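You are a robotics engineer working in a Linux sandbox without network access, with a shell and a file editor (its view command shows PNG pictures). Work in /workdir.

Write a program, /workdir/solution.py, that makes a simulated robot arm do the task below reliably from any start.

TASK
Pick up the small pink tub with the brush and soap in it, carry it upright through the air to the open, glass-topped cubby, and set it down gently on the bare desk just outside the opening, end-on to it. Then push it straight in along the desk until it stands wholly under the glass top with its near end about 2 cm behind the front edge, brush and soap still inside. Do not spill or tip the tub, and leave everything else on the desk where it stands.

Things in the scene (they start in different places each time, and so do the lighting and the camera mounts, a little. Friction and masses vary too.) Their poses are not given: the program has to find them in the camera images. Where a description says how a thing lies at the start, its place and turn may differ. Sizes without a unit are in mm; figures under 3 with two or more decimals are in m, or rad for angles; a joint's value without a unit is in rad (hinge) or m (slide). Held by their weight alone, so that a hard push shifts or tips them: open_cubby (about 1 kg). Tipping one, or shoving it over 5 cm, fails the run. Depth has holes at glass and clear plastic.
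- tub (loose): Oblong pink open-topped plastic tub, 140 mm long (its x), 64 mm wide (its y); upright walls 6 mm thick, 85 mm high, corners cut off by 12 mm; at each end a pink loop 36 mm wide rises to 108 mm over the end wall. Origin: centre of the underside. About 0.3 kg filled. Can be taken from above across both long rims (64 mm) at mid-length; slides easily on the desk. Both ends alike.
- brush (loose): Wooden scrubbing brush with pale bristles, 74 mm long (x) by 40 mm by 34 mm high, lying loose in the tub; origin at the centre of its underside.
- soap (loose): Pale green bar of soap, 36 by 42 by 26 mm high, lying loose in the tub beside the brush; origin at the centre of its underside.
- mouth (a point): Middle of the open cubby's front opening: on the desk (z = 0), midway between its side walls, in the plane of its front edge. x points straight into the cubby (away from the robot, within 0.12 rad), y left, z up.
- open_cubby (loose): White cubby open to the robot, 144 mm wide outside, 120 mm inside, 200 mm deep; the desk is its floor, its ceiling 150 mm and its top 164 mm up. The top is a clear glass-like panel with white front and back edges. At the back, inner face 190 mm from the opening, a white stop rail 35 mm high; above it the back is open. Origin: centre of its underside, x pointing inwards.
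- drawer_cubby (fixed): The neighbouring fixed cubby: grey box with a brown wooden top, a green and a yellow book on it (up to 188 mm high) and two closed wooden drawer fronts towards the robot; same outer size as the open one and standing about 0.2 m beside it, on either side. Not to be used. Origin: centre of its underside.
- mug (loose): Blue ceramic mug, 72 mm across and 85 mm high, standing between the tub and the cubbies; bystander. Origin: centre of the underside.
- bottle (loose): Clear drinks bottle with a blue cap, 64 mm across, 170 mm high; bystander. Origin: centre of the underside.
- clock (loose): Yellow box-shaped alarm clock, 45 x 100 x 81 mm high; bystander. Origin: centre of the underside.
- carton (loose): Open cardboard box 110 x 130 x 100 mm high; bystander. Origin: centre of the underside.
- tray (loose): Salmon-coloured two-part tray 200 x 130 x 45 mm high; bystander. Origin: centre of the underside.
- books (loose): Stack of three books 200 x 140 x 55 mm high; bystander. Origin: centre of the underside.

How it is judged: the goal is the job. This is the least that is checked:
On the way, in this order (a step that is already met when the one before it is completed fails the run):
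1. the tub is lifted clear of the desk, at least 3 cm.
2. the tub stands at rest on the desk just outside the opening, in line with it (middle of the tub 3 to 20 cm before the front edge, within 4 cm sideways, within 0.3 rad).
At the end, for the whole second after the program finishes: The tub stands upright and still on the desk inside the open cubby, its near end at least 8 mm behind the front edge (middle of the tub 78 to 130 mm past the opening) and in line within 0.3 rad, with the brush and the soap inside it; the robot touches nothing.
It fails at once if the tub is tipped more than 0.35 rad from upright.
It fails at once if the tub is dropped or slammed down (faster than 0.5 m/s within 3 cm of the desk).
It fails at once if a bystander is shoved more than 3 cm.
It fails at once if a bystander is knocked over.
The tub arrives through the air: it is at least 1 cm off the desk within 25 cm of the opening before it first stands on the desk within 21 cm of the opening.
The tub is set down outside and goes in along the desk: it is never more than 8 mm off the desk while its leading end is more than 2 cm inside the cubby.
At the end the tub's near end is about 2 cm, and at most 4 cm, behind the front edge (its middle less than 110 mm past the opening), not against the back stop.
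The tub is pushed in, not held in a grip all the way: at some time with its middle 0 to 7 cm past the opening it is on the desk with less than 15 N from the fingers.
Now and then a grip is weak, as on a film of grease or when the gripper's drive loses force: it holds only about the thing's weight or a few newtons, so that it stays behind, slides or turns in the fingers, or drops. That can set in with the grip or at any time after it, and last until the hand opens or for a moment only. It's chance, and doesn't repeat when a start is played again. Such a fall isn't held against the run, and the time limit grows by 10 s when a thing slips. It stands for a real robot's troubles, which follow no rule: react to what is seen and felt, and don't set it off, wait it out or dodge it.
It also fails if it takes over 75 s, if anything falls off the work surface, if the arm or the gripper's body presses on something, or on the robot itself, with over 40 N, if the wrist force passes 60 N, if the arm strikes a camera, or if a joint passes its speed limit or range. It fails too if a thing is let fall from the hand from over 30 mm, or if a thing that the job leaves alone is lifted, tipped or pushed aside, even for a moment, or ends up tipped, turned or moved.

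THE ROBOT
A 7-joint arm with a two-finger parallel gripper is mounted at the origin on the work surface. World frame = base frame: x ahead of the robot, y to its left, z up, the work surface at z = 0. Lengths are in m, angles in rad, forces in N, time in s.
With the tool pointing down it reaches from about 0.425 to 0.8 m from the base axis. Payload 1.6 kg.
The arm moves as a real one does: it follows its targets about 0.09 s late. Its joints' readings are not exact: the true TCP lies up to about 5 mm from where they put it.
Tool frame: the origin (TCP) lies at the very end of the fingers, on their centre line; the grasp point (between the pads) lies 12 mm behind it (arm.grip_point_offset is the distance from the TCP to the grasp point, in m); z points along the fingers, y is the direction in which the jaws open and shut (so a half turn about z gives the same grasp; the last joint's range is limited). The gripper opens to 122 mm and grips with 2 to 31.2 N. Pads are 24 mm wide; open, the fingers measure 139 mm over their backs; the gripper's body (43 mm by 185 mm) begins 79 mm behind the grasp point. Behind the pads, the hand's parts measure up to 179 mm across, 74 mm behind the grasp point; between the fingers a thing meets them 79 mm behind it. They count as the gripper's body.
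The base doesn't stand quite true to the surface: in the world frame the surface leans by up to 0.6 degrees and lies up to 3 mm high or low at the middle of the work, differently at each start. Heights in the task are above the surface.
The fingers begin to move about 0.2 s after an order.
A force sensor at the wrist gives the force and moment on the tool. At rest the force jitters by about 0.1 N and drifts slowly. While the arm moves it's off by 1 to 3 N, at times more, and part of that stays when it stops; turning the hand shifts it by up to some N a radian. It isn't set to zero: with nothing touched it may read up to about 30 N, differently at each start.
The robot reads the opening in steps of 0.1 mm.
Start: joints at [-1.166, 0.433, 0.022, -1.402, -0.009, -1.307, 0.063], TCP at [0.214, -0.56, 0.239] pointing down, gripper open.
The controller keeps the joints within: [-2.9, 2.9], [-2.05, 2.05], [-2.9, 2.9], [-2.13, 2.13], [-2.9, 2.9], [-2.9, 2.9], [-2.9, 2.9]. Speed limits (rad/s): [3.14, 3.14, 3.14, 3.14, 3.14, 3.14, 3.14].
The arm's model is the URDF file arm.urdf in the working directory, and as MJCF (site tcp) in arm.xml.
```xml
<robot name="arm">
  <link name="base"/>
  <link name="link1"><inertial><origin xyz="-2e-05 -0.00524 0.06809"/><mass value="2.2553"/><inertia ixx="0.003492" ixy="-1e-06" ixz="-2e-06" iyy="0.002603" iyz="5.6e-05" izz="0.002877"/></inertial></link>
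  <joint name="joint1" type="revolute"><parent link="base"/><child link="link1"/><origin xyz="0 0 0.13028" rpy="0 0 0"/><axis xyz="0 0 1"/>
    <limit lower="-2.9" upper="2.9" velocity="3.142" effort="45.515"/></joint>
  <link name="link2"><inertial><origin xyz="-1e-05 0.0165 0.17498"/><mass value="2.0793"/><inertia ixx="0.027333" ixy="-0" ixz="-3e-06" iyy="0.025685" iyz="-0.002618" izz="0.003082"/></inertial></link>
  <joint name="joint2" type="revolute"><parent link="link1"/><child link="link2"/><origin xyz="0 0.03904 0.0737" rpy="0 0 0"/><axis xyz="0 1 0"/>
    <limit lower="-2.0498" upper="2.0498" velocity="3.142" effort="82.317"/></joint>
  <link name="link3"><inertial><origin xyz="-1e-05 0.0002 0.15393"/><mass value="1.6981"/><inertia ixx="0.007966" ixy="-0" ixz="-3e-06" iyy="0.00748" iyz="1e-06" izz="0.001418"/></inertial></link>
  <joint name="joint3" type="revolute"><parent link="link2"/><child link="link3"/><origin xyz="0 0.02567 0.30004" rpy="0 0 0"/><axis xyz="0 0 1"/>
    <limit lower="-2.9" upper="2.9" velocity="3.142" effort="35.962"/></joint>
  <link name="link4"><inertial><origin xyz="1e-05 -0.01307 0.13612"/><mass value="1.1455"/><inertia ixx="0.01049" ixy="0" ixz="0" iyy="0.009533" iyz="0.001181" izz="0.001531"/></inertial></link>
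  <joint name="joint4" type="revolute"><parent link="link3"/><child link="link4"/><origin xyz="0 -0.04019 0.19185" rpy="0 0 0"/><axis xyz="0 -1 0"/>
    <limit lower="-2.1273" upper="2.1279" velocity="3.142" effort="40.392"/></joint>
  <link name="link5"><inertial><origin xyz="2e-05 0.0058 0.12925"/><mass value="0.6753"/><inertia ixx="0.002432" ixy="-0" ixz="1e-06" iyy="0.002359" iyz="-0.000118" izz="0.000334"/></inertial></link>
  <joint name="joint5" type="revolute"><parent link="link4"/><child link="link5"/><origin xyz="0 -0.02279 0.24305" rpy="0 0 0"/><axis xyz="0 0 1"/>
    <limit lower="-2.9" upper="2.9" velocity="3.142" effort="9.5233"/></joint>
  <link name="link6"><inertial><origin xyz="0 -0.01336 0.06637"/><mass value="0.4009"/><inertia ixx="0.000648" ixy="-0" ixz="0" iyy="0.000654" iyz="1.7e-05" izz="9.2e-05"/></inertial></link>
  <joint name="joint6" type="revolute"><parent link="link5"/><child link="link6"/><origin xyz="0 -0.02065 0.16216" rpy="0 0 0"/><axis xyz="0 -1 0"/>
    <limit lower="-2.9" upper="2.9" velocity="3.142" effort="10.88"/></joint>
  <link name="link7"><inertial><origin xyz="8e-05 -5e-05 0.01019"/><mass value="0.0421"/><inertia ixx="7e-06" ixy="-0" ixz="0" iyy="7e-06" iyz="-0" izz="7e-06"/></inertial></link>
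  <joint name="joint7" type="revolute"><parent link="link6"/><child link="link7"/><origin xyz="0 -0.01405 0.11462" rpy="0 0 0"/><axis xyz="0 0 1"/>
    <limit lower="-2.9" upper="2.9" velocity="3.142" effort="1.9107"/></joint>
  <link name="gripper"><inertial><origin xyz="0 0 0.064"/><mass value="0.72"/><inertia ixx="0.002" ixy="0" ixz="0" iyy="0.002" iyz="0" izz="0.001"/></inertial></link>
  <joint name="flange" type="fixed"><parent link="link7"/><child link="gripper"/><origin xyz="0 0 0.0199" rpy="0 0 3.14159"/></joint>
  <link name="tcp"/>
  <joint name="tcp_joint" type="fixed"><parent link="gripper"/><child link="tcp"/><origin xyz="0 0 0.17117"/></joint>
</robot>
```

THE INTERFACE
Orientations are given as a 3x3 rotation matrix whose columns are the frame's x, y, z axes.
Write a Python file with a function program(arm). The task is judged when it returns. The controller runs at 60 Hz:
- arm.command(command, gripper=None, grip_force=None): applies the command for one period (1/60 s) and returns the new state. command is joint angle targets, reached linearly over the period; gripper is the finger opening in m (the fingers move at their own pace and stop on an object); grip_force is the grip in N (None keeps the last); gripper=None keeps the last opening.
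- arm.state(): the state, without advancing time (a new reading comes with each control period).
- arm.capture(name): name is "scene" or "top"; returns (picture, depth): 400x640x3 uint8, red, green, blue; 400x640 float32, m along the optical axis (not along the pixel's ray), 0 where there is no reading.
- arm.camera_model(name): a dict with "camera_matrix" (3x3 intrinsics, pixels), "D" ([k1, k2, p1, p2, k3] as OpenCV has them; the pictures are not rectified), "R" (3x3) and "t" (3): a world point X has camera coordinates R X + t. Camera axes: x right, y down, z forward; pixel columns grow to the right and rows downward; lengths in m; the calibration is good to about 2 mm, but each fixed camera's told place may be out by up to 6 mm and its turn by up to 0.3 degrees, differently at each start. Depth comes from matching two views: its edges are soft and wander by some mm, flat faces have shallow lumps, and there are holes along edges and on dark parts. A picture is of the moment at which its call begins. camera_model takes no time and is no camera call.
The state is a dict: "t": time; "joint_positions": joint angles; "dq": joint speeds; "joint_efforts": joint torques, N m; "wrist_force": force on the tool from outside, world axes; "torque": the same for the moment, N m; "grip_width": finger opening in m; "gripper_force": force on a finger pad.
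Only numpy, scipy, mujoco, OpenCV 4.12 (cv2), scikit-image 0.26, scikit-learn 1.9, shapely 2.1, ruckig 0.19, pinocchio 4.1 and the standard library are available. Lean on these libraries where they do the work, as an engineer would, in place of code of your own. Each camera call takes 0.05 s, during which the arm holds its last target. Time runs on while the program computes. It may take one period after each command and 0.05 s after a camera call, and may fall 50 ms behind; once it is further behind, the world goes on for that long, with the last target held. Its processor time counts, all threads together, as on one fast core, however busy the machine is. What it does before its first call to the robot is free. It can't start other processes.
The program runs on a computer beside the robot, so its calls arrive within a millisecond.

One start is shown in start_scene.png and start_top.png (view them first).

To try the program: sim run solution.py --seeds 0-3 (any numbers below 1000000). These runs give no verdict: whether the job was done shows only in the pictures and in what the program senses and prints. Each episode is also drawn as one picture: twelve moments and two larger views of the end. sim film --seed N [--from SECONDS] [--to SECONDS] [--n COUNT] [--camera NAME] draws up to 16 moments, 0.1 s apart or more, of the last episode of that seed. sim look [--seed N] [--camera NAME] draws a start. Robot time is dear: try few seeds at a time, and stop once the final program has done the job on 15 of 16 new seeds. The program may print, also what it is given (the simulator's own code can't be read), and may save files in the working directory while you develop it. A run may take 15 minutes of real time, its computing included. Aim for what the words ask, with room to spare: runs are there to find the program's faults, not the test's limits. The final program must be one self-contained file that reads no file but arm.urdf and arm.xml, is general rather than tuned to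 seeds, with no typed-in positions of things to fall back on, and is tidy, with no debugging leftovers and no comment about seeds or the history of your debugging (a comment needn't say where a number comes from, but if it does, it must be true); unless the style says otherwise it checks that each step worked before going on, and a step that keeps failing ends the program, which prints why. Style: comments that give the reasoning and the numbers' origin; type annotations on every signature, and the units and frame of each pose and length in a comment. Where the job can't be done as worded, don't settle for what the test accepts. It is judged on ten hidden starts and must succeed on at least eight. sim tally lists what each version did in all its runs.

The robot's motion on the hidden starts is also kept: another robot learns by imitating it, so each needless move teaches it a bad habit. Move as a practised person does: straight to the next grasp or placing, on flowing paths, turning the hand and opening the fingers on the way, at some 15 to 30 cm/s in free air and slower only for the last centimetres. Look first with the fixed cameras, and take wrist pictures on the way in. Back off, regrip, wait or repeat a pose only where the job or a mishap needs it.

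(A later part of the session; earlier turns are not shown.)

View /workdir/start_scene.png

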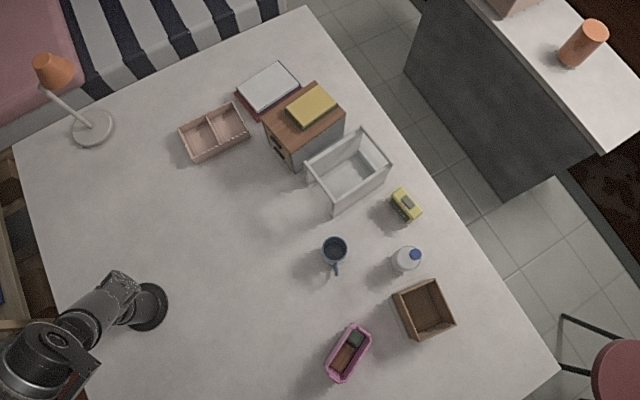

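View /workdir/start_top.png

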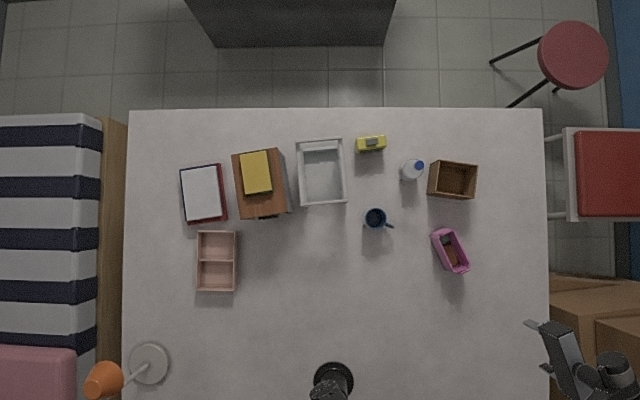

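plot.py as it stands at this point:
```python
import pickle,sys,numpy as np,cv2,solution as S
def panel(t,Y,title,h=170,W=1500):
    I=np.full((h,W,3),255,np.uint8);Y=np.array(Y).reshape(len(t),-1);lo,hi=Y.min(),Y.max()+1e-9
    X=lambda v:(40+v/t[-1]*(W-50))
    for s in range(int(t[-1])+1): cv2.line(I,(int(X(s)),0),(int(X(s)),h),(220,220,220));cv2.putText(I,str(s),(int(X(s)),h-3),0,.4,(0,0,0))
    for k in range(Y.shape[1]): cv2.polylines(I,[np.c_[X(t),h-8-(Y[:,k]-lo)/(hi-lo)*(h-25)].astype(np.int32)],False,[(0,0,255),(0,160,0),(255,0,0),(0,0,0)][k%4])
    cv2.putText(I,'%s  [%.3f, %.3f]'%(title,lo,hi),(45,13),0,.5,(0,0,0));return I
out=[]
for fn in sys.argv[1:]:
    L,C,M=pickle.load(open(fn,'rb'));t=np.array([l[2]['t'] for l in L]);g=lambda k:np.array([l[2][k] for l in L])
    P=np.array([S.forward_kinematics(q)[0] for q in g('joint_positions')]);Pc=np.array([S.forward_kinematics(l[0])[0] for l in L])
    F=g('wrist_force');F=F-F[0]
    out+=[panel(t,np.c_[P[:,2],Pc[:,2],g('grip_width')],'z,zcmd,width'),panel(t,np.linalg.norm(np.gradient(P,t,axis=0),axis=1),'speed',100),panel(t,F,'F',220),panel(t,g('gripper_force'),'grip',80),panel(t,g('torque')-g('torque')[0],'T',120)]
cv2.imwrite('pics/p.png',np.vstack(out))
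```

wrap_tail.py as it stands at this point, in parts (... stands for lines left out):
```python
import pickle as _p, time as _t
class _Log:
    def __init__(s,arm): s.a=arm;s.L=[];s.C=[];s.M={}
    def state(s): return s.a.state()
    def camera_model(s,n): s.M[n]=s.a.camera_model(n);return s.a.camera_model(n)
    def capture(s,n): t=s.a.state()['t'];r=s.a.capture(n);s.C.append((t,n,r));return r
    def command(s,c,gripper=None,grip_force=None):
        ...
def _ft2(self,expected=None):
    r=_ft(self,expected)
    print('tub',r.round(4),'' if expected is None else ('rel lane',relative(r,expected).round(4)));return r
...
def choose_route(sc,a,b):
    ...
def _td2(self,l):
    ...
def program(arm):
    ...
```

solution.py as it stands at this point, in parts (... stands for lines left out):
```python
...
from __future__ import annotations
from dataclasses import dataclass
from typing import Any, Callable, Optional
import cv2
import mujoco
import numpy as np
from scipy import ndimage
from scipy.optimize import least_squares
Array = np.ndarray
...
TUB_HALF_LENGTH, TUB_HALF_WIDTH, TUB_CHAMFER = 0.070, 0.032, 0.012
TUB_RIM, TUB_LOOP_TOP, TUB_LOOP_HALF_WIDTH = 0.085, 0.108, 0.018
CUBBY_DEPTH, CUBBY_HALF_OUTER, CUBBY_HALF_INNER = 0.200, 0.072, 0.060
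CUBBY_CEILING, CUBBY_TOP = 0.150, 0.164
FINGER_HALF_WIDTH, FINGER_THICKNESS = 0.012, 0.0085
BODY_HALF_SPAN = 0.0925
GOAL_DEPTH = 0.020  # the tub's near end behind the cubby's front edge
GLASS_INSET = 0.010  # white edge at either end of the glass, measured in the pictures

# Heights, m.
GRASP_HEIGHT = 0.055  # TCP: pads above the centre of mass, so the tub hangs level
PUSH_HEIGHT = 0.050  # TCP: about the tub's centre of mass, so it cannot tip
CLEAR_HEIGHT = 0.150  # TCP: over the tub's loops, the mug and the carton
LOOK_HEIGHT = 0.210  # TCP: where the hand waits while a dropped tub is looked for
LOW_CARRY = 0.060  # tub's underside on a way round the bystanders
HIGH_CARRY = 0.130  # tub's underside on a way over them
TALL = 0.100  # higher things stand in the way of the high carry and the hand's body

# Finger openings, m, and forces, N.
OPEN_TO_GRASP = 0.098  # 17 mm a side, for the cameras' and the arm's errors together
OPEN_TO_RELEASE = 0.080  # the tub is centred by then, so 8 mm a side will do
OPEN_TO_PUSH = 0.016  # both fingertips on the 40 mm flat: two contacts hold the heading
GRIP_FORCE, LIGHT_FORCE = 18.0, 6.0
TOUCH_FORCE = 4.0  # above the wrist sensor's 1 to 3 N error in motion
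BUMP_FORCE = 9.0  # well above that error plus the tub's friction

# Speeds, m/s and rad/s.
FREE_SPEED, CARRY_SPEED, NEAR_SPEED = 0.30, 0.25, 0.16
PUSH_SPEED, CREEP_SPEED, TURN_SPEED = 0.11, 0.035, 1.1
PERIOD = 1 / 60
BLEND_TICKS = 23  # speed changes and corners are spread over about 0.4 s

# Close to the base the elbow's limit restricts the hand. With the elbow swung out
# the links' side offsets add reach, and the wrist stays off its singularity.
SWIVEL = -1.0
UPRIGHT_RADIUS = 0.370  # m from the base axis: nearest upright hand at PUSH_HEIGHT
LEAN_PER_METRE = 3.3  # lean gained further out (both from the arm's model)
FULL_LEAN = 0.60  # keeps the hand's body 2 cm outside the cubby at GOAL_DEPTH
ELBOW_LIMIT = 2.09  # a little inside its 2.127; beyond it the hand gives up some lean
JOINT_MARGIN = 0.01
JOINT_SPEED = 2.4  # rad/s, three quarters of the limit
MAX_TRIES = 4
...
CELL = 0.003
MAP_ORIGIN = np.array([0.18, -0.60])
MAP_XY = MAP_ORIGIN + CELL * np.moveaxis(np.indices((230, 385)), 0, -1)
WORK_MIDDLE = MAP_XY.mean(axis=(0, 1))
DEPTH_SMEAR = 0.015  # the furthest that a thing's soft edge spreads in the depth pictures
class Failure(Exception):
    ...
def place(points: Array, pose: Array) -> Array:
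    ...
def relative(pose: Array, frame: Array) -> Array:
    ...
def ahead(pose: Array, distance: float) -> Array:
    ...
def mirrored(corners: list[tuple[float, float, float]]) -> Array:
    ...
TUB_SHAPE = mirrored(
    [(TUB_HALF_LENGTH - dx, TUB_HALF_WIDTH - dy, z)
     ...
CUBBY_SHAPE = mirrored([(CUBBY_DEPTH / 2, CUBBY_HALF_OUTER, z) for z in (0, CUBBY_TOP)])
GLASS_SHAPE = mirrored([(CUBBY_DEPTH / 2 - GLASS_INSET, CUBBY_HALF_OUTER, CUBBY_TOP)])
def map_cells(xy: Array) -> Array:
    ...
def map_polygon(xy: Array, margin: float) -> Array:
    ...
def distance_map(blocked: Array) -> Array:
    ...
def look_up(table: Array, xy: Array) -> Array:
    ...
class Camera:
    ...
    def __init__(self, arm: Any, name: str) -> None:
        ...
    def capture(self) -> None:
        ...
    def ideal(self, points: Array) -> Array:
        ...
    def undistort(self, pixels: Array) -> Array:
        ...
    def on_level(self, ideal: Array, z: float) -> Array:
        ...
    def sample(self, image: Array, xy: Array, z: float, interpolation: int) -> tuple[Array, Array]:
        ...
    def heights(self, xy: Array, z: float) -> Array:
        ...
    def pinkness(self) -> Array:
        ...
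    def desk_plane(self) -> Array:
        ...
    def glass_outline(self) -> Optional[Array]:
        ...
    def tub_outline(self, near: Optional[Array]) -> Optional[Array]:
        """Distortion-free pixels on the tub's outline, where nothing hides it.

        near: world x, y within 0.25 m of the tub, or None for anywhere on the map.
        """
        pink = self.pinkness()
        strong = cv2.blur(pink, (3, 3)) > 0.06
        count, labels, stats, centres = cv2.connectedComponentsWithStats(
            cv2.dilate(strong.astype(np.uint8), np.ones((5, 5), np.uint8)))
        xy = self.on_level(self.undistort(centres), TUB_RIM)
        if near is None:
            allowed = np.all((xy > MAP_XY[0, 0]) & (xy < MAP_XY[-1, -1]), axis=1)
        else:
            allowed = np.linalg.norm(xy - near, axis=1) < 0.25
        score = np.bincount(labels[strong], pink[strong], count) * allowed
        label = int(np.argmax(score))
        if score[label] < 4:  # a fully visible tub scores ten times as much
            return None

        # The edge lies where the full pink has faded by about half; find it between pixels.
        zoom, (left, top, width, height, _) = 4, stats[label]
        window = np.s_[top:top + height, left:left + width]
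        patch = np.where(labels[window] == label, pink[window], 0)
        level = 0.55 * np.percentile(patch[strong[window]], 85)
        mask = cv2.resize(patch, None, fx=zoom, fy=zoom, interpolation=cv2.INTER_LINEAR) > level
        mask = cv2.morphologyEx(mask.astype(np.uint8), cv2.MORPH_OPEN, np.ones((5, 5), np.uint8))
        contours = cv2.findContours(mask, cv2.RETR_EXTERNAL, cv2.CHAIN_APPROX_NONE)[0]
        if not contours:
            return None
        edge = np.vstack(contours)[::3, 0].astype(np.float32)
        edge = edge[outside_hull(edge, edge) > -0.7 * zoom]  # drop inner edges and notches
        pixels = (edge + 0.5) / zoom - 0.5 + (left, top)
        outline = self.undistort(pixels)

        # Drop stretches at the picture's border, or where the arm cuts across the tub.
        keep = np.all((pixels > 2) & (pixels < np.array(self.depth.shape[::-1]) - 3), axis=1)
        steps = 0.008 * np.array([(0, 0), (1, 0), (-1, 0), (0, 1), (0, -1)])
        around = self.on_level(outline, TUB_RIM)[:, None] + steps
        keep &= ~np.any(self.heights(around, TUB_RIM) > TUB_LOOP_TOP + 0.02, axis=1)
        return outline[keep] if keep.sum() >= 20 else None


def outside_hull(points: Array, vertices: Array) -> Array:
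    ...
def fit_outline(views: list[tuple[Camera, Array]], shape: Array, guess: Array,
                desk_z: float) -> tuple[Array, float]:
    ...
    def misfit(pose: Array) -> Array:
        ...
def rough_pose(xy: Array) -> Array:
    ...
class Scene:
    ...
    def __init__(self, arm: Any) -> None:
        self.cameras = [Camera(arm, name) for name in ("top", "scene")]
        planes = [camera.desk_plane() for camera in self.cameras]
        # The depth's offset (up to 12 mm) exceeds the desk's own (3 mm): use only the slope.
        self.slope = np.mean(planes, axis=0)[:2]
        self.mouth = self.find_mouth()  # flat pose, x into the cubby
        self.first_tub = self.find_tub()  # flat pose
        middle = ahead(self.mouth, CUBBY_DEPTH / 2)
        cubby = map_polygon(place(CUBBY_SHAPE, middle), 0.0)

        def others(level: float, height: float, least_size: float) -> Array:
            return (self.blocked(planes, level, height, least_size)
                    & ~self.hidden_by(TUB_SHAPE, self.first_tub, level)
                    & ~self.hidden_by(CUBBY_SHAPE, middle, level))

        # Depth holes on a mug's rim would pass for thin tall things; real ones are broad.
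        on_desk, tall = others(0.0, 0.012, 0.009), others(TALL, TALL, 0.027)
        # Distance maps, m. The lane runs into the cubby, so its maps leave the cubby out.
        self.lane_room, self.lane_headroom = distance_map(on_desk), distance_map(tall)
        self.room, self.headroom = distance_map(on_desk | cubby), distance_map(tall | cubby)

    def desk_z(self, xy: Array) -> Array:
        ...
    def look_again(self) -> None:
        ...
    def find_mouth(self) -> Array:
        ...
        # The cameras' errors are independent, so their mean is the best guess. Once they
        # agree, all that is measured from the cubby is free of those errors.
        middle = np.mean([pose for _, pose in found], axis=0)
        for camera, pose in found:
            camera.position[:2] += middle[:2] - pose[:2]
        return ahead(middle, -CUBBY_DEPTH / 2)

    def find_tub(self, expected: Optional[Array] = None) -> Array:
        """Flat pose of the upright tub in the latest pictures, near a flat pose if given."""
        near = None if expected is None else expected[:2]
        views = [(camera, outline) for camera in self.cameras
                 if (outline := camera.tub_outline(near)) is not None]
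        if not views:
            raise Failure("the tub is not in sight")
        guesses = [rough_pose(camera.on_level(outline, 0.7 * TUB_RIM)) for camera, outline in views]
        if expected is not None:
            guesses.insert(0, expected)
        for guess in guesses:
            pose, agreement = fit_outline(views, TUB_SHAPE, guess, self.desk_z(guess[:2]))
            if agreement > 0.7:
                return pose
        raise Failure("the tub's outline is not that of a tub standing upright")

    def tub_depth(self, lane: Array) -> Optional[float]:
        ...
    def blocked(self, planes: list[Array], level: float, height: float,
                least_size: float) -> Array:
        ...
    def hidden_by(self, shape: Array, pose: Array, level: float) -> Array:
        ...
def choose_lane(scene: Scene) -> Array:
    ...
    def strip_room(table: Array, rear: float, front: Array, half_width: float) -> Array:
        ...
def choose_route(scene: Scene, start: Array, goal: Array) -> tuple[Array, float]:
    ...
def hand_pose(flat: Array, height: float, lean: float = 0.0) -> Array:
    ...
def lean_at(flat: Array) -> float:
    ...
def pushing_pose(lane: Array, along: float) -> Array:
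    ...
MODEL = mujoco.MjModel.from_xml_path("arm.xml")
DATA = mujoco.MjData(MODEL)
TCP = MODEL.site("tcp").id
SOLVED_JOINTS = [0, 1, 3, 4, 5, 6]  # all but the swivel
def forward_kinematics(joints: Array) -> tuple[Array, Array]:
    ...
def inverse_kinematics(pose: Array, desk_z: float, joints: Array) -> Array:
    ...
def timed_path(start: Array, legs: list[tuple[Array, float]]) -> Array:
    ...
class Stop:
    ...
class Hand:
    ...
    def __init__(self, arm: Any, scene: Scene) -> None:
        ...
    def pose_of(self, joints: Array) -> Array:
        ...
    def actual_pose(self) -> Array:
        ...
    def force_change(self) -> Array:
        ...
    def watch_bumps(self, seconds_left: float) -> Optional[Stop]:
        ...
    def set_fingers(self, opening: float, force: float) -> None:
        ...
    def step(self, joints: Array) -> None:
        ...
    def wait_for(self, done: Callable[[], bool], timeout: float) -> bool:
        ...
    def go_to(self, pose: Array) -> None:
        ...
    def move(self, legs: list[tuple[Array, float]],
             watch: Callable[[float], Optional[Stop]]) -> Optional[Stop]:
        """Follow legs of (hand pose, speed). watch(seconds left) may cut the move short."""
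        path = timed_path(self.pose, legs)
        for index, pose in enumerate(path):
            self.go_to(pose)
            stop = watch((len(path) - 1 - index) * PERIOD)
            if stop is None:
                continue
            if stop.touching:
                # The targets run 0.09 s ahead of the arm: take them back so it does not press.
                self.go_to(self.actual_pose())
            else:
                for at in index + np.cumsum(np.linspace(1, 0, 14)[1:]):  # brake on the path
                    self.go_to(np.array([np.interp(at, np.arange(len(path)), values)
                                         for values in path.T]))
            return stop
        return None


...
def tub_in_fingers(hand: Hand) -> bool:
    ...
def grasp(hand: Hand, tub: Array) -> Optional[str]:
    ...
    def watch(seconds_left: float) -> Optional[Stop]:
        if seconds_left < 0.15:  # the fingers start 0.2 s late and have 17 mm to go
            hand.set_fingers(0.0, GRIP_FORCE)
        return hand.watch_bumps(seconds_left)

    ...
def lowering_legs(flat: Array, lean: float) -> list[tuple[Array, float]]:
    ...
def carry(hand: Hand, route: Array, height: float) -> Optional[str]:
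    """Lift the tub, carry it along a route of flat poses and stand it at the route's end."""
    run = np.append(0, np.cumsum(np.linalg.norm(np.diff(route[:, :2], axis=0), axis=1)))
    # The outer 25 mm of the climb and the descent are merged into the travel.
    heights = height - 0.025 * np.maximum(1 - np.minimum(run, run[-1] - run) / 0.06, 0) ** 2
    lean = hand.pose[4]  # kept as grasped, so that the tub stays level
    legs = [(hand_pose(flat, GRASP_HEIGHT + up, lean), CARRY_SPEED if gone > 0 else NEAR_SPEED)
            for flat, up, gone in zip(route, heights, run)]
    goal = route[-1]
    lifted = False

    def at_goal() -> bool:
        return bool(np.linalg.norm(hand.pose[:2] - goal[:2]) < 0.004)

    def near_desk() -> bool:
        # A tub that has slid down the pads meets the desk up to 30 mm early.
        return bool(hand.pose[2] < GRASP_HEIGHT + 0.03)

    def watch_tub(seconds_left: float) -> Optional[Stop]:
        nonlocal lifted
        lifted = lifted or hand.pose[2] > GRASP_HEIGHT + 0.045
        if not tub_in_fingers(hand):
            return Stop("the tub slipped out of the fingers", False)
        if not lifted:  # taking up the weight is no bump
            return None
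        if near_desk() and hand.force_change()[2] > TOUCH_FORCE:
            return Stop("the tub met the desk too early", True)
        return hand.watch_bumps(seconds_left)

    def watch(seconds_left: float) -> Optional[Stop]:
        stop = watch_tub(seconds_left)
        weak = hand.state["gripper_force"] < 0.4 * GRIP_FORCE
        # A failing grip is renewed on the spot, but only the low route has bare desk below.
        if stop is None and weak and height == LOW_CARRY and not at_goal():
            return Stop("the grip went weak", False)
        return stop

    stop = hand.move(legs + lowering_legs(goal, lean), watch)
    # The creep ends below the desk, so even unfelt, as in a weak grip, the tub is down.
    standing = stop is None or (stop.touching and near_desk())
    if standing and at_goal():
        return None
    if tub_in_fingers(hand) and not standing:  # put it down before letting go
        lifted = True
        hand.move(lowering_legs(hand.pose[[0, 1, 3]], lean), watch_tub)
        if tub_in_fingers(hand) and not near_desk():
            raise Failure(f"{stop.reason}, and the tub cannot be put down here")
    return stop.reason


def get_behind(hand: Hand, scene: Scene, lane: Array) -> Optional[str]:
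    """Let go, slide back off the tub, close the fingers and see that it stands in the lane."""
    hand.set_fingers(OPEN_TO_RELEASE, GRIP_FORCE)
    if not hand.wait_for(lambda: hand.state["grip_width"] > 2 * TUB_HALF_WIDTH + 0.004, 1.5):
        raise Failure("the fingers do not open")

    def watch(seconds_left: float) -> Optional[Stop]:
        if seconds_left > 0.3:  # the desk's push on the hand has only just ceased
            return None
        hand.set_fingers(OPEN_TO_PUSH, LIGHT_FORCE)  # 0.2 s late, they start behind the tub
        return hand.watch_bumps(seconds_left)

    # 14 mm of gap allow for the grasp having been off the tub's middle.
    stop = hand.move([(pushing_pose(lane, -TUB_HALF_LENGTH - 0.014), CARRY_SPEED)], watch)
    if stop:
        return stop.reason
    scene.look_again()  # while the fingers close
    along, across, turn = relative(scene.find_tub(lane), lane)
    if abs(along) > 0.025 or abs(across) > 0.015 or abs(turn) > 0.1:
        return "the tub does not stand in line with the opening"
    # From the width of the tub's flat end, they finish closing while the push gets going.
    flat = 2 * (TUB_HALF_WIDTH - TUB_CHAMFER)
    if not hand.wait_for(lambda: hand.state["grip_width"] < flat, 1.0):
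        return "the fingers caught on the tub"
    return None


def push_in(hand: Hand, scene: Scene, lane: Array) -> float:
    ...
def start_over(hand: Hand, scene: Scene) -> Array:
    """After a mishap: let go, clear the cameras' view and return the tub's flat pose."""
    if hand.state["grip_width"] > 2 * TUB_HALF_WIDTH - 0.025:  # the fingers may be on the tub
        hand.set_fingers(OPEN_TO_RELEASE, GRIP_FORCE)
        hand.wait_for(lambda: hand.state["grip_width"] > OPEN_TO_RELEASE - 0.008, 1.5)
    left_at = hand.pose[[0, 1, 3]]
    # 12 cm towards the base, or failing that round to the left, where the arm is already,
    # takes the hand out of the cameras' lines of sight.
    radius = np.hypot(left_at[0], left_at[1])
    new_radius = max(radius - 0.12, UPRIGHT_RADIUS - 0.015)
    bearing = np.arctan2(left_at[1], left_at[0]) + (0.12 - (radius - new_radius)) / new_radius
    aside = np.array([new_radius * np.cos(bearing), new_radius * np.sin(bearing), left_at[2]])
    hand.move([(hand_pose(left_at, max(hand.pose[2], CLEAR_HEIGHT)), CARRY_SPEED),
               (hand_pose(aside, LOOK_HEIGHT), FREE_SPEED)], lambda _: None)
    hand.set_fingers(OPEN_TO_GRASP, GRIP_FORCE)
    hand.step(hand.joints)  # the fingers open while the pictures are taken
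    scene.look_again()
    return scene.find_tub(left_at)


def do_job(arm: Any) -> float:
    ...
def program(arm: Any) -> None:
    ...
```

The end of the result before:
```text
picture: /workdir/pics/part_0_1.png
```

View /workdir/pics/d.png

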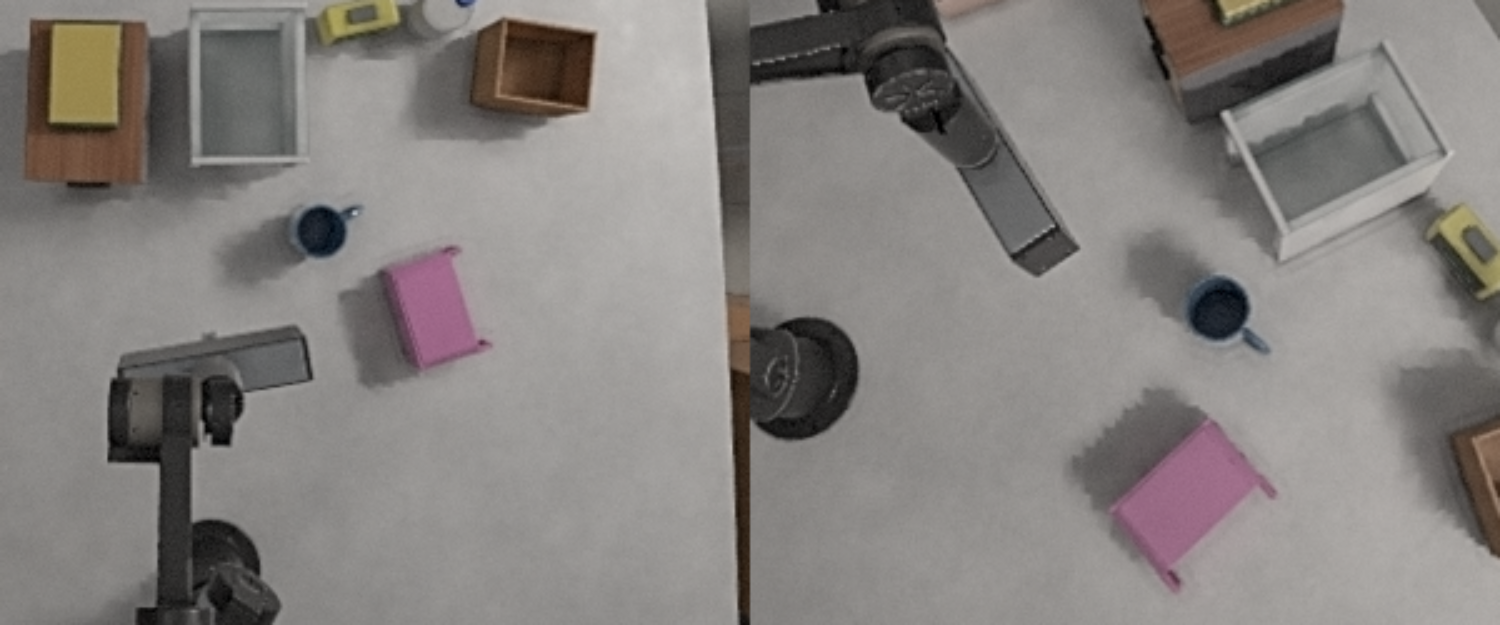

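```bash
cd /workdir; sim film --seed 1 --from 3.9 --to 4.7 --n 9 --camera top
```

View /workdir/pics/part_0_1.png

```text
picture: /workdir/pics/part_1_1.png
```

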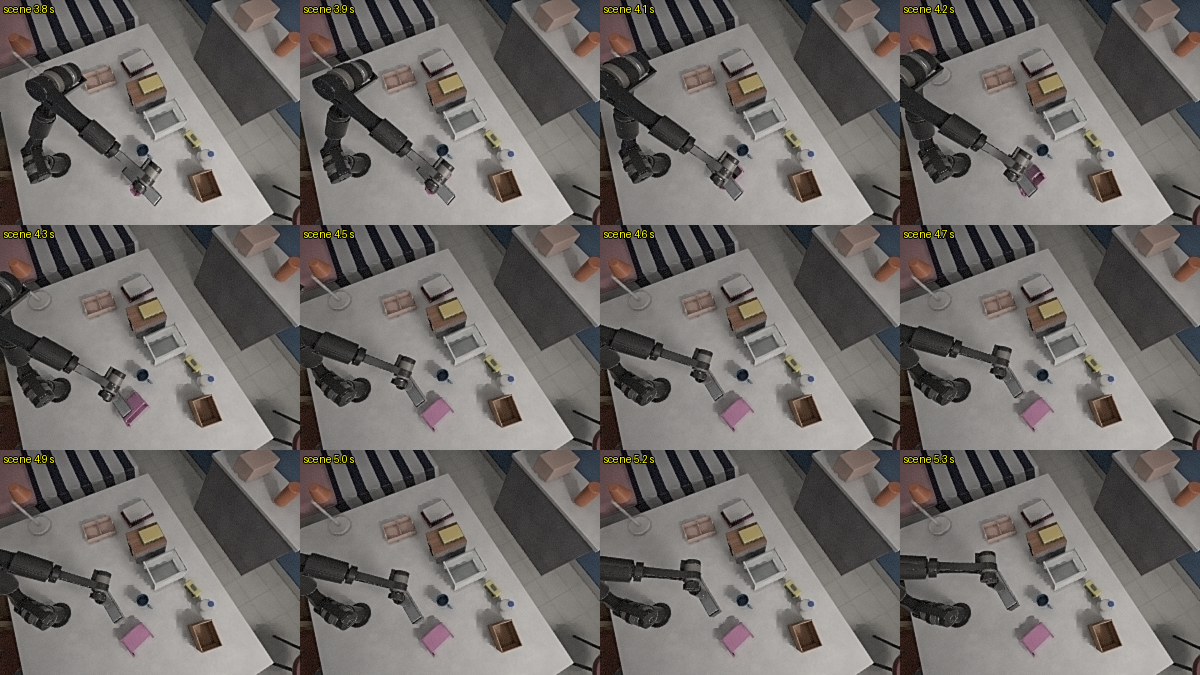

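View /workdir/pics/part_1_1.png

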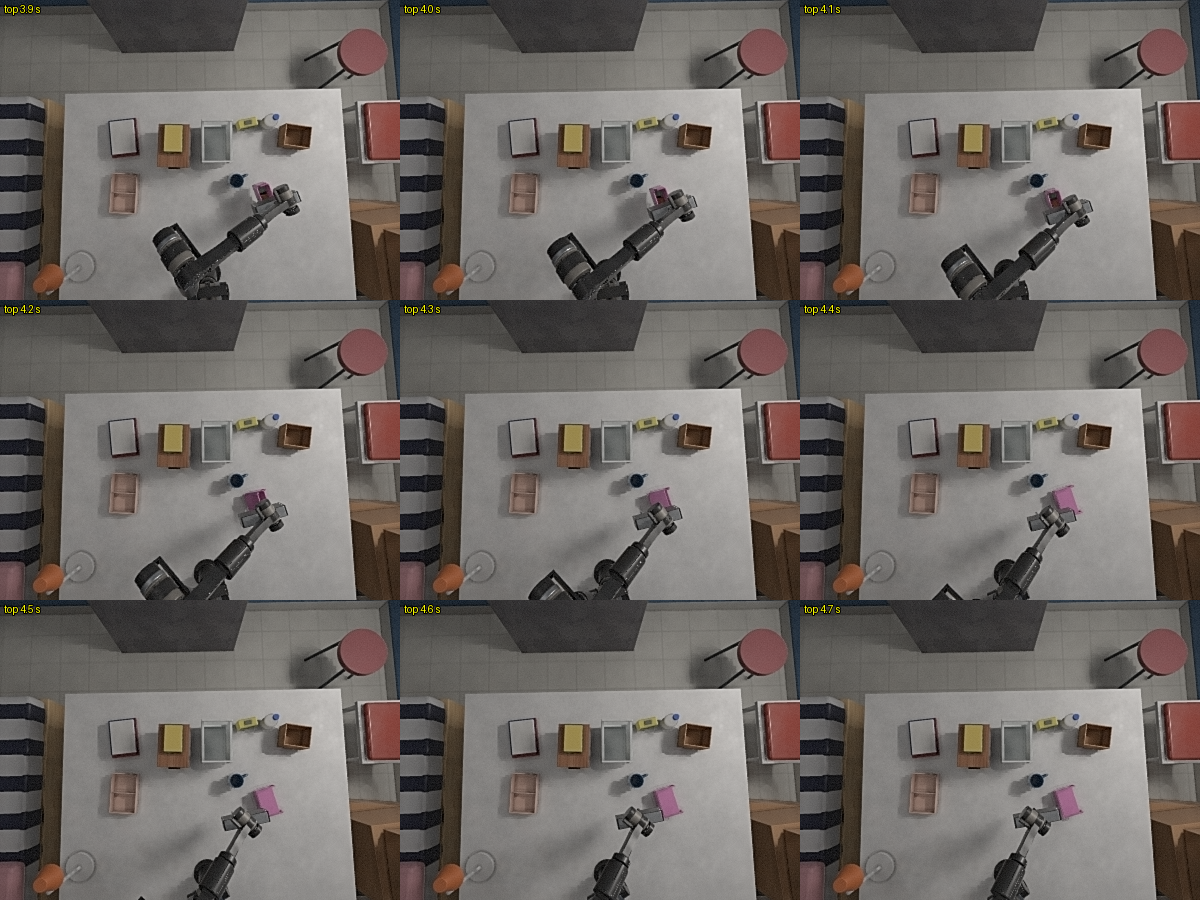

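```bash
cd /workdir; python - <<'E'
s=open('solution.py').read()
def rep(a,b):
    global s
    assert s.count(a)==1,(a,s.count(a));s=s.replace(a,b)
rep("LOW_CARRY = 0.060  # tub's underside on a way round the bystanders\nHIGH_CARRY = 0.130  # tub's underside on a way over them",
"""# The tub's underside. The pads overlap its walls by 30 mm, so at any of these heights a
# tub that is left on the desk is out of the fingers, which their opening shows.
FIRST_LIFT = 0.062  # well clear of the desk, even if it settles in the fingers
LOW_CARRY = 0.042  # on a way round the bystanders
HIGH_CARRY = 0.125  # on a way over them""")
rep('''    # The outer 25 mm of the climb and the descent are merged into the travel.
    heights = height - 0.025 * np.maximum(1 - np.minimum(run, run[-1] - run) / 0.06, 0) ** 2
''','''    # One arc: up to the first lift, easing to the carrying height within some 15 cm. The
    # top of the climb and the start of the descent are merged into the travel.
    heights = (height + max(FIRST_LIFT - height, 0) * np.exp(-(run / 0.12) ** 2)
               - 0.020 * np.maximum(1 - run / 0.03, 0) ** 2
               - 0.010 * np.maximum(1 - (run[-1] - run) / 0.05, 0) ** 2)
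''')
rep("lifted or hand.pose[2] > GRASP_HEIGHT + 0.045","lifted or hand.pose[2] > GRASP_HEIGHT + 0.02")
rep("= 0.30, 0.25, 0.16","= 0.28, 0.22, 0.16")
open('solution.py','w').write(s)
E
mk(){ (cat solution.py wrap_tail.py; echo "MODES=[$1]"; cat inj.py; echo "$2") > dbg.py; }
: > log.txt
mk "('grease',0.9,1.0),('grease',1.1,1.2),('grease',1.4,1.5),('grease',1.7,1.8)"; sim run dbg.py --seeds 0-5 | tee -a log.txt | grep -v -e mouth -e drawn -e printed
mk "('weak',99,99)" "
_cr2=choose_route
def choose_route(sc,a,b):
    sc.room=sc.room.copy();sc.room[:,140:150]=0
    return _cr2(sc,a,b)"; sim run dbg.py --seeds 13 | tee -a log.txt
```

```text
seed 0: ran (16.85 s, 0.43 s of it while the program computed)
  peaks (forces smoothed over 0.04 s; joint_speed as a share of its limit): {'wrist_N': 5.28, 'joint_speed': 0.44}
    tub [ 0.5201 -0.415  -0.4827] 
    MODE ('grease', 1.7, 1.8)
    5.1 s: the tub slipped out of the fingers
    tub [ 0.3896 -0.1286 -0.3073] ('rel lane', array([ 0.0129, -0.0492, -0.0356]))
    tub [ 0.5015  0.2396 -0.0638] ('rel lane', array([0.0025, 0.0014, 0.0197]))
    depth [0.025, 0.022]
    done: the tub's near end is 24 mm behind the front edge
    data/r1799216776167.pkl
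seed 1: ran (16.13 s, 0.38 s of it while the program computed)
  peaks (forces smoothed over 0.04 s; joint_speed as a share of its limit): {'wrist_N': 4.65, 'joint_speed': 0.41}
    tub [ 0.4988 -0.3405  0.4512] 
    MODE ('grease', 1.1, 1.2)
    4.8 s: the tub slipped out of the fingers
    tub [ 0.342  -0.2371  0.2499] ('rel lane', array([ 0.0055, -0.0521,  0.0323]))
    tub [ 0.4698 -0.0468 -0.0063] ('rel lane', array([-0.    ,  0.0016,  0.0043]))
    depth [0.016, 0.014]
    done: the tub's near end is 15 mm behind the front edge
    data/r1799216773626.pkl
seed 2: ran (16.18 s, 0.37 s of it while the program computed)
  peaks (forces smoothed over 0.04 s; joint_speed as a share of its limit): {'wrist_N': 4.51, 'joint_speed': 0.36}
    tub [ 0.4958 -0.313  -0.3918] 
    MODE ('grease', 0.9, 1.0)
    4.4 s: the tub slipped out of the fingers
    tub [ 0.4181 -0.1893 -0.2903] ('rel lane', array([-0.0017, -0.05  , -0.0477]))
    tub [0.4857 0.2135 0.0502] ('rel lane', array([-0.0012, -0.0007,  0.0175]))
    depth [0.023, 0.02]
    done: the tub's near end is 22 mm behind the front edge
    data/r1799216776026.pkl
seed 3: ran (15.15 s, 0.33 s of it while the program computed)
  peaks (forces smoothed over 0.04 s; joint_speed as a share of its limit): {'wrist_N': 4.92, 'joint_speed': 0.41}
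    tub [ 0.3945 -0.3389  0.088 ] 
    MODE ('grease', 1.1, 1.2)
    4.4 s: the tub slipped out of the fingers
    tub [ 0.4409 -0.1674  0.1195] ('rel lane', array([-0.0298, -0.0619,  0.0134]))
    tub [ 0.4913 -0.0124  0.1263] ('rel lane', array([ 0.0006, -0.0006,  0.0132]))
    depth [0.021, 0.019]
    done: the tub's near end is 20 mm behind the front edge
    data/r1799216773620.pkl
seed 4: ran (11.33 s)
  peaks (forces smoothed over 0.04 s; joint_speed as a share of its limit): {'wrist_N': 4.22, 'joint_speed': 0.42}
    tub [ 0.4368 -0.2893 -0.4087] 
    MODE ('grease', 1.4, 1.5)
    4.7 s: the tub slipped out of the fingers
    tub [ 0.3988 -0.0377 -0.8775] ('rel lane', array([-0.0528, -0.0372, -0.8438]))
    8.6 s: the fingers got no firm hold of the tub
    stopped: the tub's outline is not that of a tub standing upright
    data/r1799216798990.pkl
seed 5: ran (16.67 s)
  peaks (forces smoothed over 0.04 s; joint_speed as a share of its limit): {'wrist_N': 4.66, 'joint_speed': 0.39}
    tub [ 0.5281 -0.3343 -0.2232] 
    MODE ('grease', 0.9, 1.0)
    4.3 s: the tub slipped out of the fingers
    tub [ 0.3839 -0.3032 -0.168 ] ('rel lane', array([ 0.0357, -0.0333, -0.042 ]))
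    tub [0.4802 0.223  0.0949] ('rel lane', array([-0.0022, -0.0036, -0.0423]))
    depth [0.015, 0.016]
    done: the tub's near end is 15 mm behind the front edge
    data/r1799216805357.pkl
6 run
seed 13: ran (13.45 s)
  peaks (forces smoothed over 0.04 s; joint_speed as a share of its limit): {'wrist_N': 6.22, 'joint_speed': 0.37}
  printed:
    tub [ 0.4896 -0.3398  0.424 ] 
    mouth [0.552 0.234 0.107] lane [-0.085 -0.     0.   ] h 0.125
    MODE ('weak', 99, 99)
    tub [0.4668 0.223  0.1501] ('rel lane', array([-0.0006, -0.0014,  0.0426]))
    depth [0.025, 0.021]
    done: the tub's near end is 23 mm behind the front edge
    data/r1799216836331.pkl
seed 13 drawn, picture: /workdir/pics/film_36_13.png
1 run
```

```bash
cd /workdir; python - <<'E'
import pickle,cv2,numpy as np
L,C,M=pickle.load(open('data/r1799216798990.pkl','rb'))
cv2.imwrite('pics/d.png',cv2.resize(np.vstack([np.hstack([C[k][2][0][150:400,220:520],C[k+1][2][0][130:380,120:420]]) for k in(2,4)]),None,fx=2.5,fy=2.5)[...,::-1])
E
python plot.py data/r1799216798990.pkl data/r1799216776026.pkl
```

View /workdir/pics/d.png

View /workdir/pics/p.png

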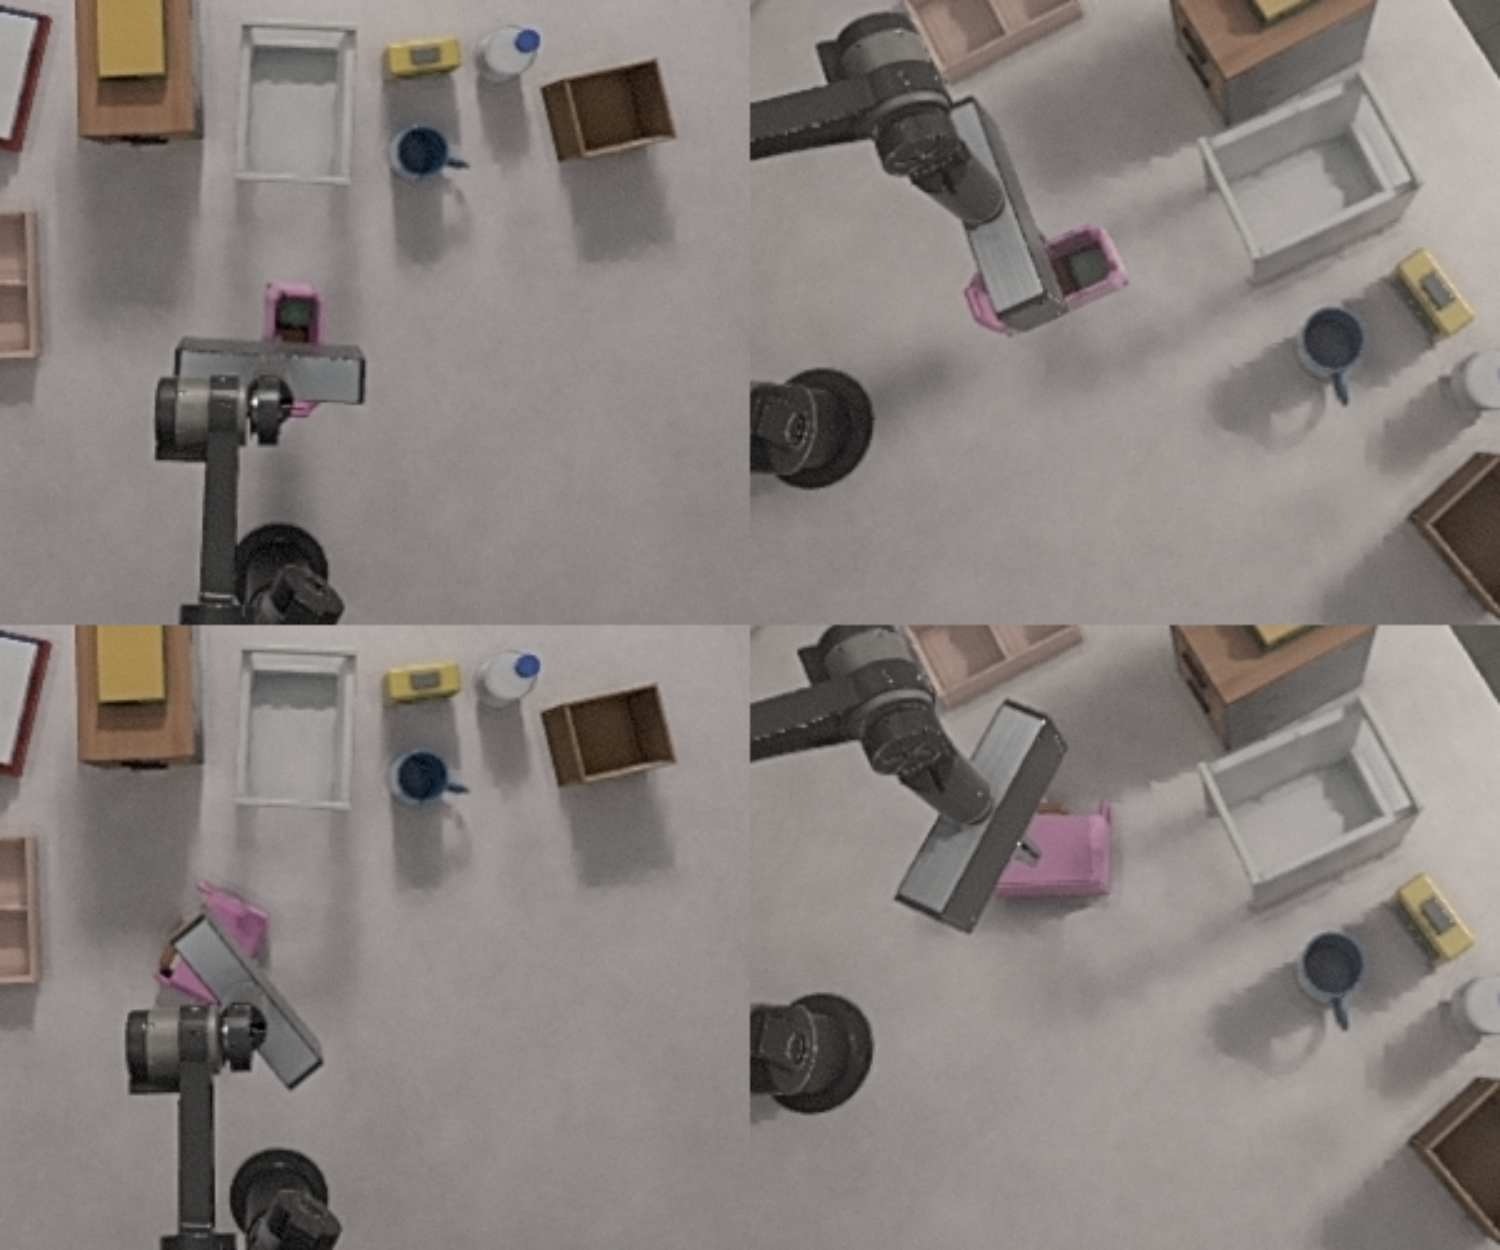

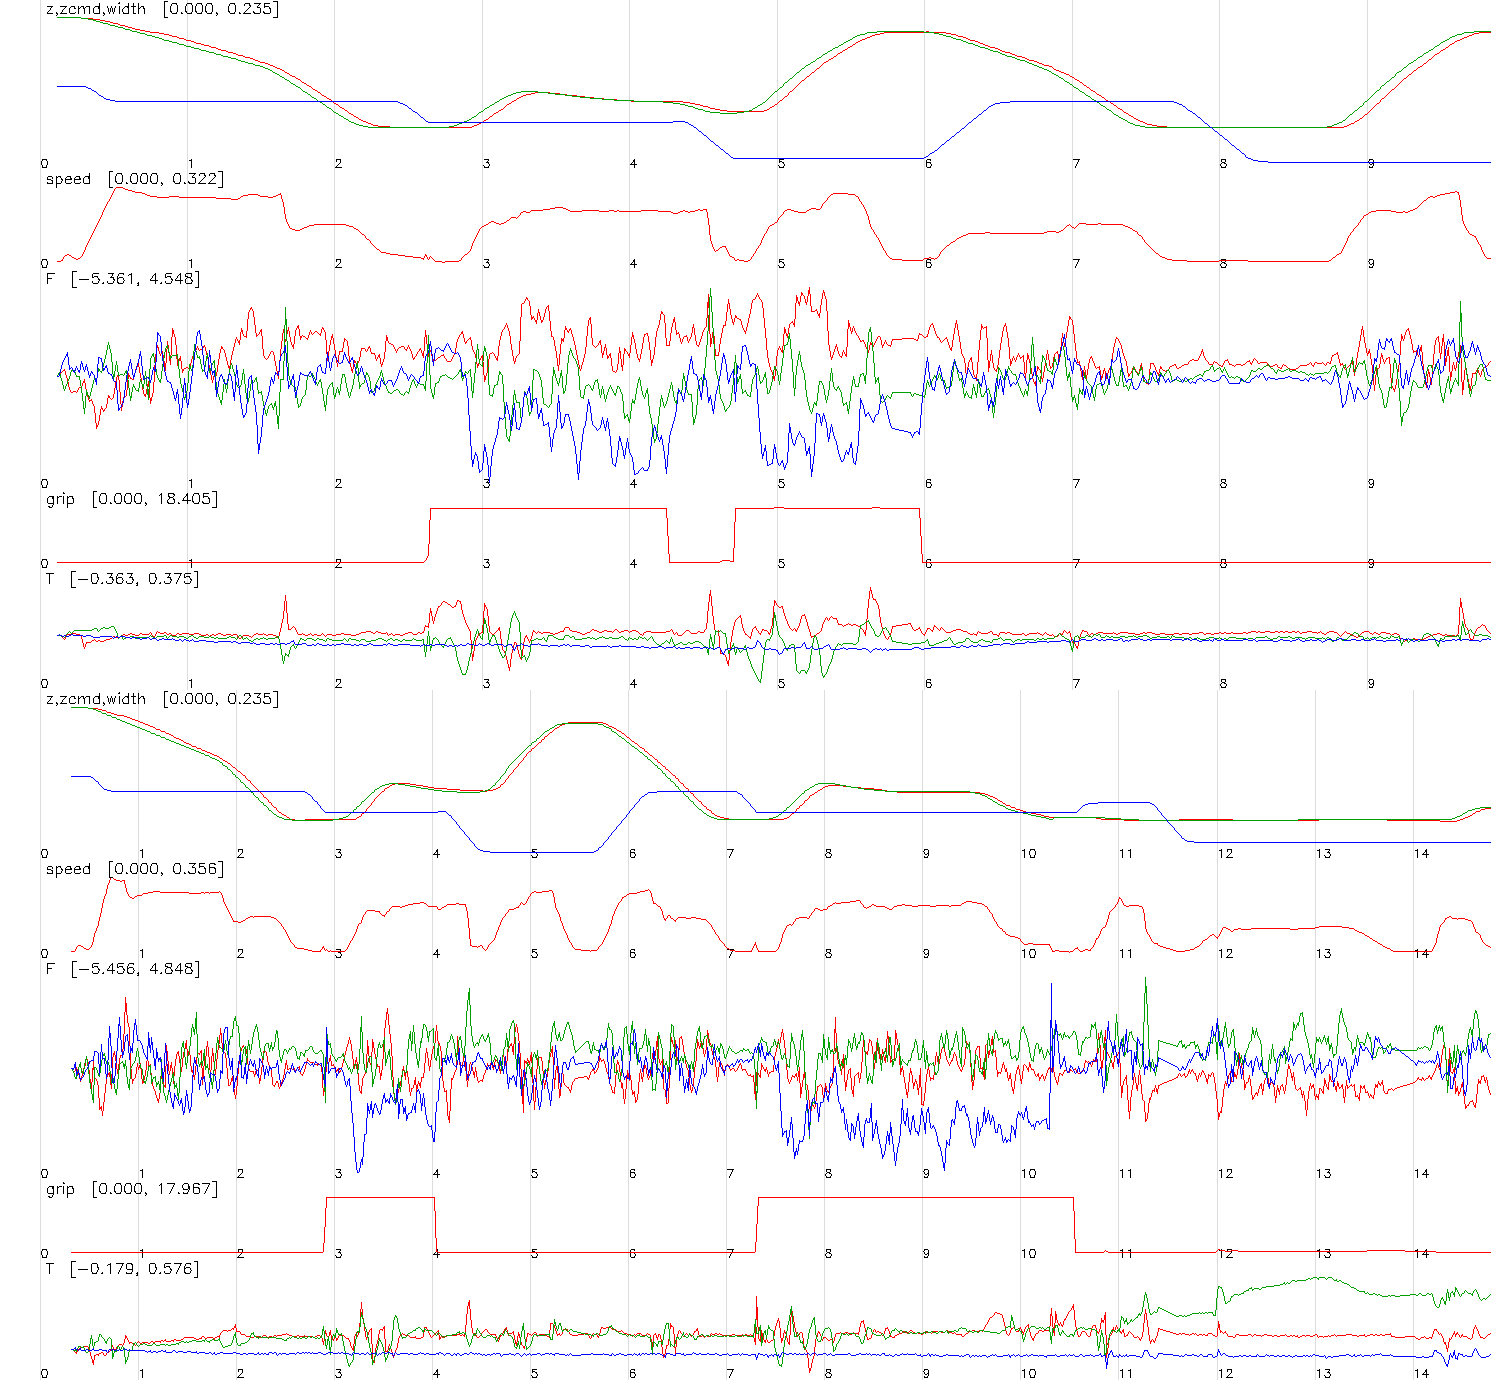

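```bash
cd /workdir; python - <<'E'
s=open('solution.py').read()
def rep(a,b):
    global s
    assert s.count(a)==1,(a,s.count(a));s=s.replace(a,b)
rep("OPEN_TO_RELEASE = 0.080","SHUT_TO_GRIP = 0.046  # well inside the tub's width, but never able to pinch a single wall\nOPEN_TO_RELEASE = 0.080")
rep("hand.set_fingers(0.0, GRIP_FORCE)","hand.set_fingers(SHUT_TO_GRIP, GRIP_FORCE)")
rep('''                for at in index + np.cumsum(np.linspace(1, 0, 14)[1:]):  # brake on the path
                    self.go_to(np.array([np.interp(at, np.arange(len(path)), values)
                                         for values in path.T]))
''','''                # Brake along the path, but sink no further: a lost tub may stand below.
                path[:, 2] = np.maximum(path[:, 2], max(pose[2], self.actual_pose()[2]))
                for at in index + np.cumsum(np.linspace(1, 0, 14)[1:]):
                    self.go_to(np.array([np.interp(at, np.arange(len(path)), values)
                                         for values in path.T]))
''')
a=s.index('    if hand.state["grip_width"] > 2 * TUB_HALF_WIDTH - 0.025');b=s.index("    left_at = ")
s=s[:a]+'''    hand.set_fingers(max(hand.state["grip_width"], OPEN_TO_RELEASE), GRIP_FORCE)
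    if not hand.wait_for(lambda: not tub_in_fingers(hand) and hand.state["gripper_force"] < 1, 1.5):
        raise Failure("the fingers do not come free")
'''+s[b:]
rep('''def find_tub(self, expected: Optional[Array] = None) -> Array:
        """Flat pose of the upright tub in the latest pictures, near a flat pose if given."""''','''def find_tub(self, expected: Optional[Array] = None) -> Optional[Array]:
        """Flat pose of the tub, near a flat pose if given; None unless it is seen upright."""''')
rep('''            raise Failure("the tub is not in sight")\n''','''            return None\n''')
rep('''            if agreement > 0.7:
                return pose
        raise Failure("the tub's outline is not that of a tub standing upright")''','''            if agreement > 0.75:
                return pose
        return None''')
rep("        self.first_tub = self.find_tub()  # flat pose\n",'''        self.first_tub = self.find_tub()  # flat pose
        if self.first_tub is None:
            raise Failure("no upright tub is in sight")
''')
rep('''    along, across, turn = relative(scene.find_tub(lane), lane)
    if abs(along) > 0.025 or abs(across) > 0.015 or abs(turn) > 0.1:
''','''    tub = scene.find_tub(lane)
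    # The fork straightens what lies within these bounds: along, across (m) and turn (rad).
    if tub is None or np.any(np.abs(relative(tub, lane)) > (0.025, 0.015, 0.12)):
''')
rep("# The fork straightens what lies within these bounds: along, across (m) and turn (rad).","# The push copes with this much along the lane, across it (m) and in turn (rad).")
rep("    return scene.find_tub(left_at)\n",'''    tub = scene.find_tub(left_at)
    if tub is None:
        raise Failure("the tub is no longer to be seen standing upright")
    return tub
''')
open('solution.py','w').write(s)
w=open('wrap_tail.py').read()
w=w.replace("    print('tub'","    if r is None: print('tub None');return r\n    print('tub'")
open('wrap_tail.py','w').write(w)
E
cat > ag.py <<'E'
exec(open('chk.py').read().split("out=[]")[0])
fo=S.fit_outline;ag=[]
def f(v,*a):
    r=fo(v,*a);ag.append((round(r[1],2),[len(o) for _,o in v]));return r
S.fit_outline=f
for fn in sorted(glob.glob('data/r*.pkl')):
    L,C,M=pickle.load(open(fn,'rb'))
    if len(C)<8: continue
    a=A(C[:2]+C[-6:-4],M);sc=S.Scene(a);lane=S.choose_lane(sc);sc.look_again();ag.clear();t=sc.find_tub(lane);print(ag,None if t is None else S.relative(t,lane))
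E
python ag.py
mk(){ (cat solution.py wrap_tail.py; echo "MODES=[$1]"; cat inj.py; echo "$2") > dbg.py; }
mk "('grease',1.4,1.5)"; sim run dbg.py --seeds 4 | tee log.txt | grep -v -e mouth -e drawn -e printed
mk "('grease',1.25,1.33)"; sim run dbg.py --seeds 4 | tee -a log.txt | grep -v -e mouth -e drawn -e printed
```

```text
[(1.0, [160, 169])] [-0.0008 -0.0009  0.0279]
[(1.0, [147, 159])] [-0.0011  0.0009 -0.0117]
[(1.0, [147, 163])] [-0.0008 -0.0041 -0.0092]
[(0.99, [155, 173])] [0.0025 0.002  0.0135]
[(1.0, [131, 165])] [ 0.0015 -0.0016  0.03  ]
[(0.86, [148, 151])] [-0.0459 -0.0025  0.0507]
[(0.96, [155, 152])] [ 0.001  -0.0001  0.0194]
[(1.0, [157, 167])] [-0.0016 -0.0006 -0.0041]
[(0.93, [139, 152])] [0.0019 0.0035 0.0153]
[(0.96, [136, 177])] [ 0.0023 -0.006   0.0012]
[(0.91, [152, 147])] [0.0009 0.0036 0.0115]
[(1.0, [140, 169])] [-0.0011 -0.0039  0.0129]
[(0.87, [153, 128])] [0.0024 0.0001 0.0381]
[(1.0, [131, 164])] [ 0.0006 -0.0006  0.0132]
[(0.98, [150, 163])] [-0.      0.0016  0.0043]
[(1.0, [134, 165])] [-0.0012 -0.0007  0.0175]
[(1.0, [159, 170])] [0.0025 0.0014 0.0197]
[(1.0, [23])] [-0.0529 -0.0383 -0.8455]
[(0.86, [132, 135])] [-0.0022 -0.0036 -0.0423]
[(0.91, [151, 160])] [-0.0006 -0.0014  0.0426]
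seed 4: ran (19.2 s)
  peaks (forces smoothed over 0.04 s; joint_speed as a share of its limit): {'wrist_N': 5.66, 'joint_speed': 0.43}
    tub [ 0.4368 -0.2893 -0.4087] 
    MODE ('grease', 1.4, 1.5)
    4.7 s: the tub slipped out of the fingers
    tub [ 0.4415 -0.0404 -0.0373] ('rel lane', array([-0.0101, -0.0385, -0.0036]))
    8.7 s: the grip went weak
    tub [ 0.4458 -0.0363 -0.0164] ('rel lane', array([0.0028, 0.001 , 0.0153]))
    tub [ 0.4533  0.0017 -0.0351] ('rel lane', array([ 0.0003,  0.0028, -0.003 ]))
    depth [0.019, 0.013]
    done: the tub's near end is 16 mm behind the front edge
    data/r1799216934692.pkl
1 run
seed 4: ran (14.72 s)
  peaks (forces smoothed over 0.04 s; joint_speed as a share of its limit): {'wrist_N': 5.39, 'joint_speed': 0.42}
    tub [ 0.4368 -0.2893 -0.4087] 
    MODE ('grease', 1.25, 1.33)
    4.5 s: the tub slipped out of the fingers
    tub [ 0.435  -0.0706 -0.0949] ('rel lane', array([-0.0128, -0.05  , -0.0363]))
    tub [ 0.4544  0.0017 -0.034 ] ('rel lane', array([ 0.0014,  0.0028, -0.0019]))
    depth [0.019, 0.014]
    done: the tub's near end is 17 mm behind the front edge
    data/r1799216968905.pkl
1 run
```

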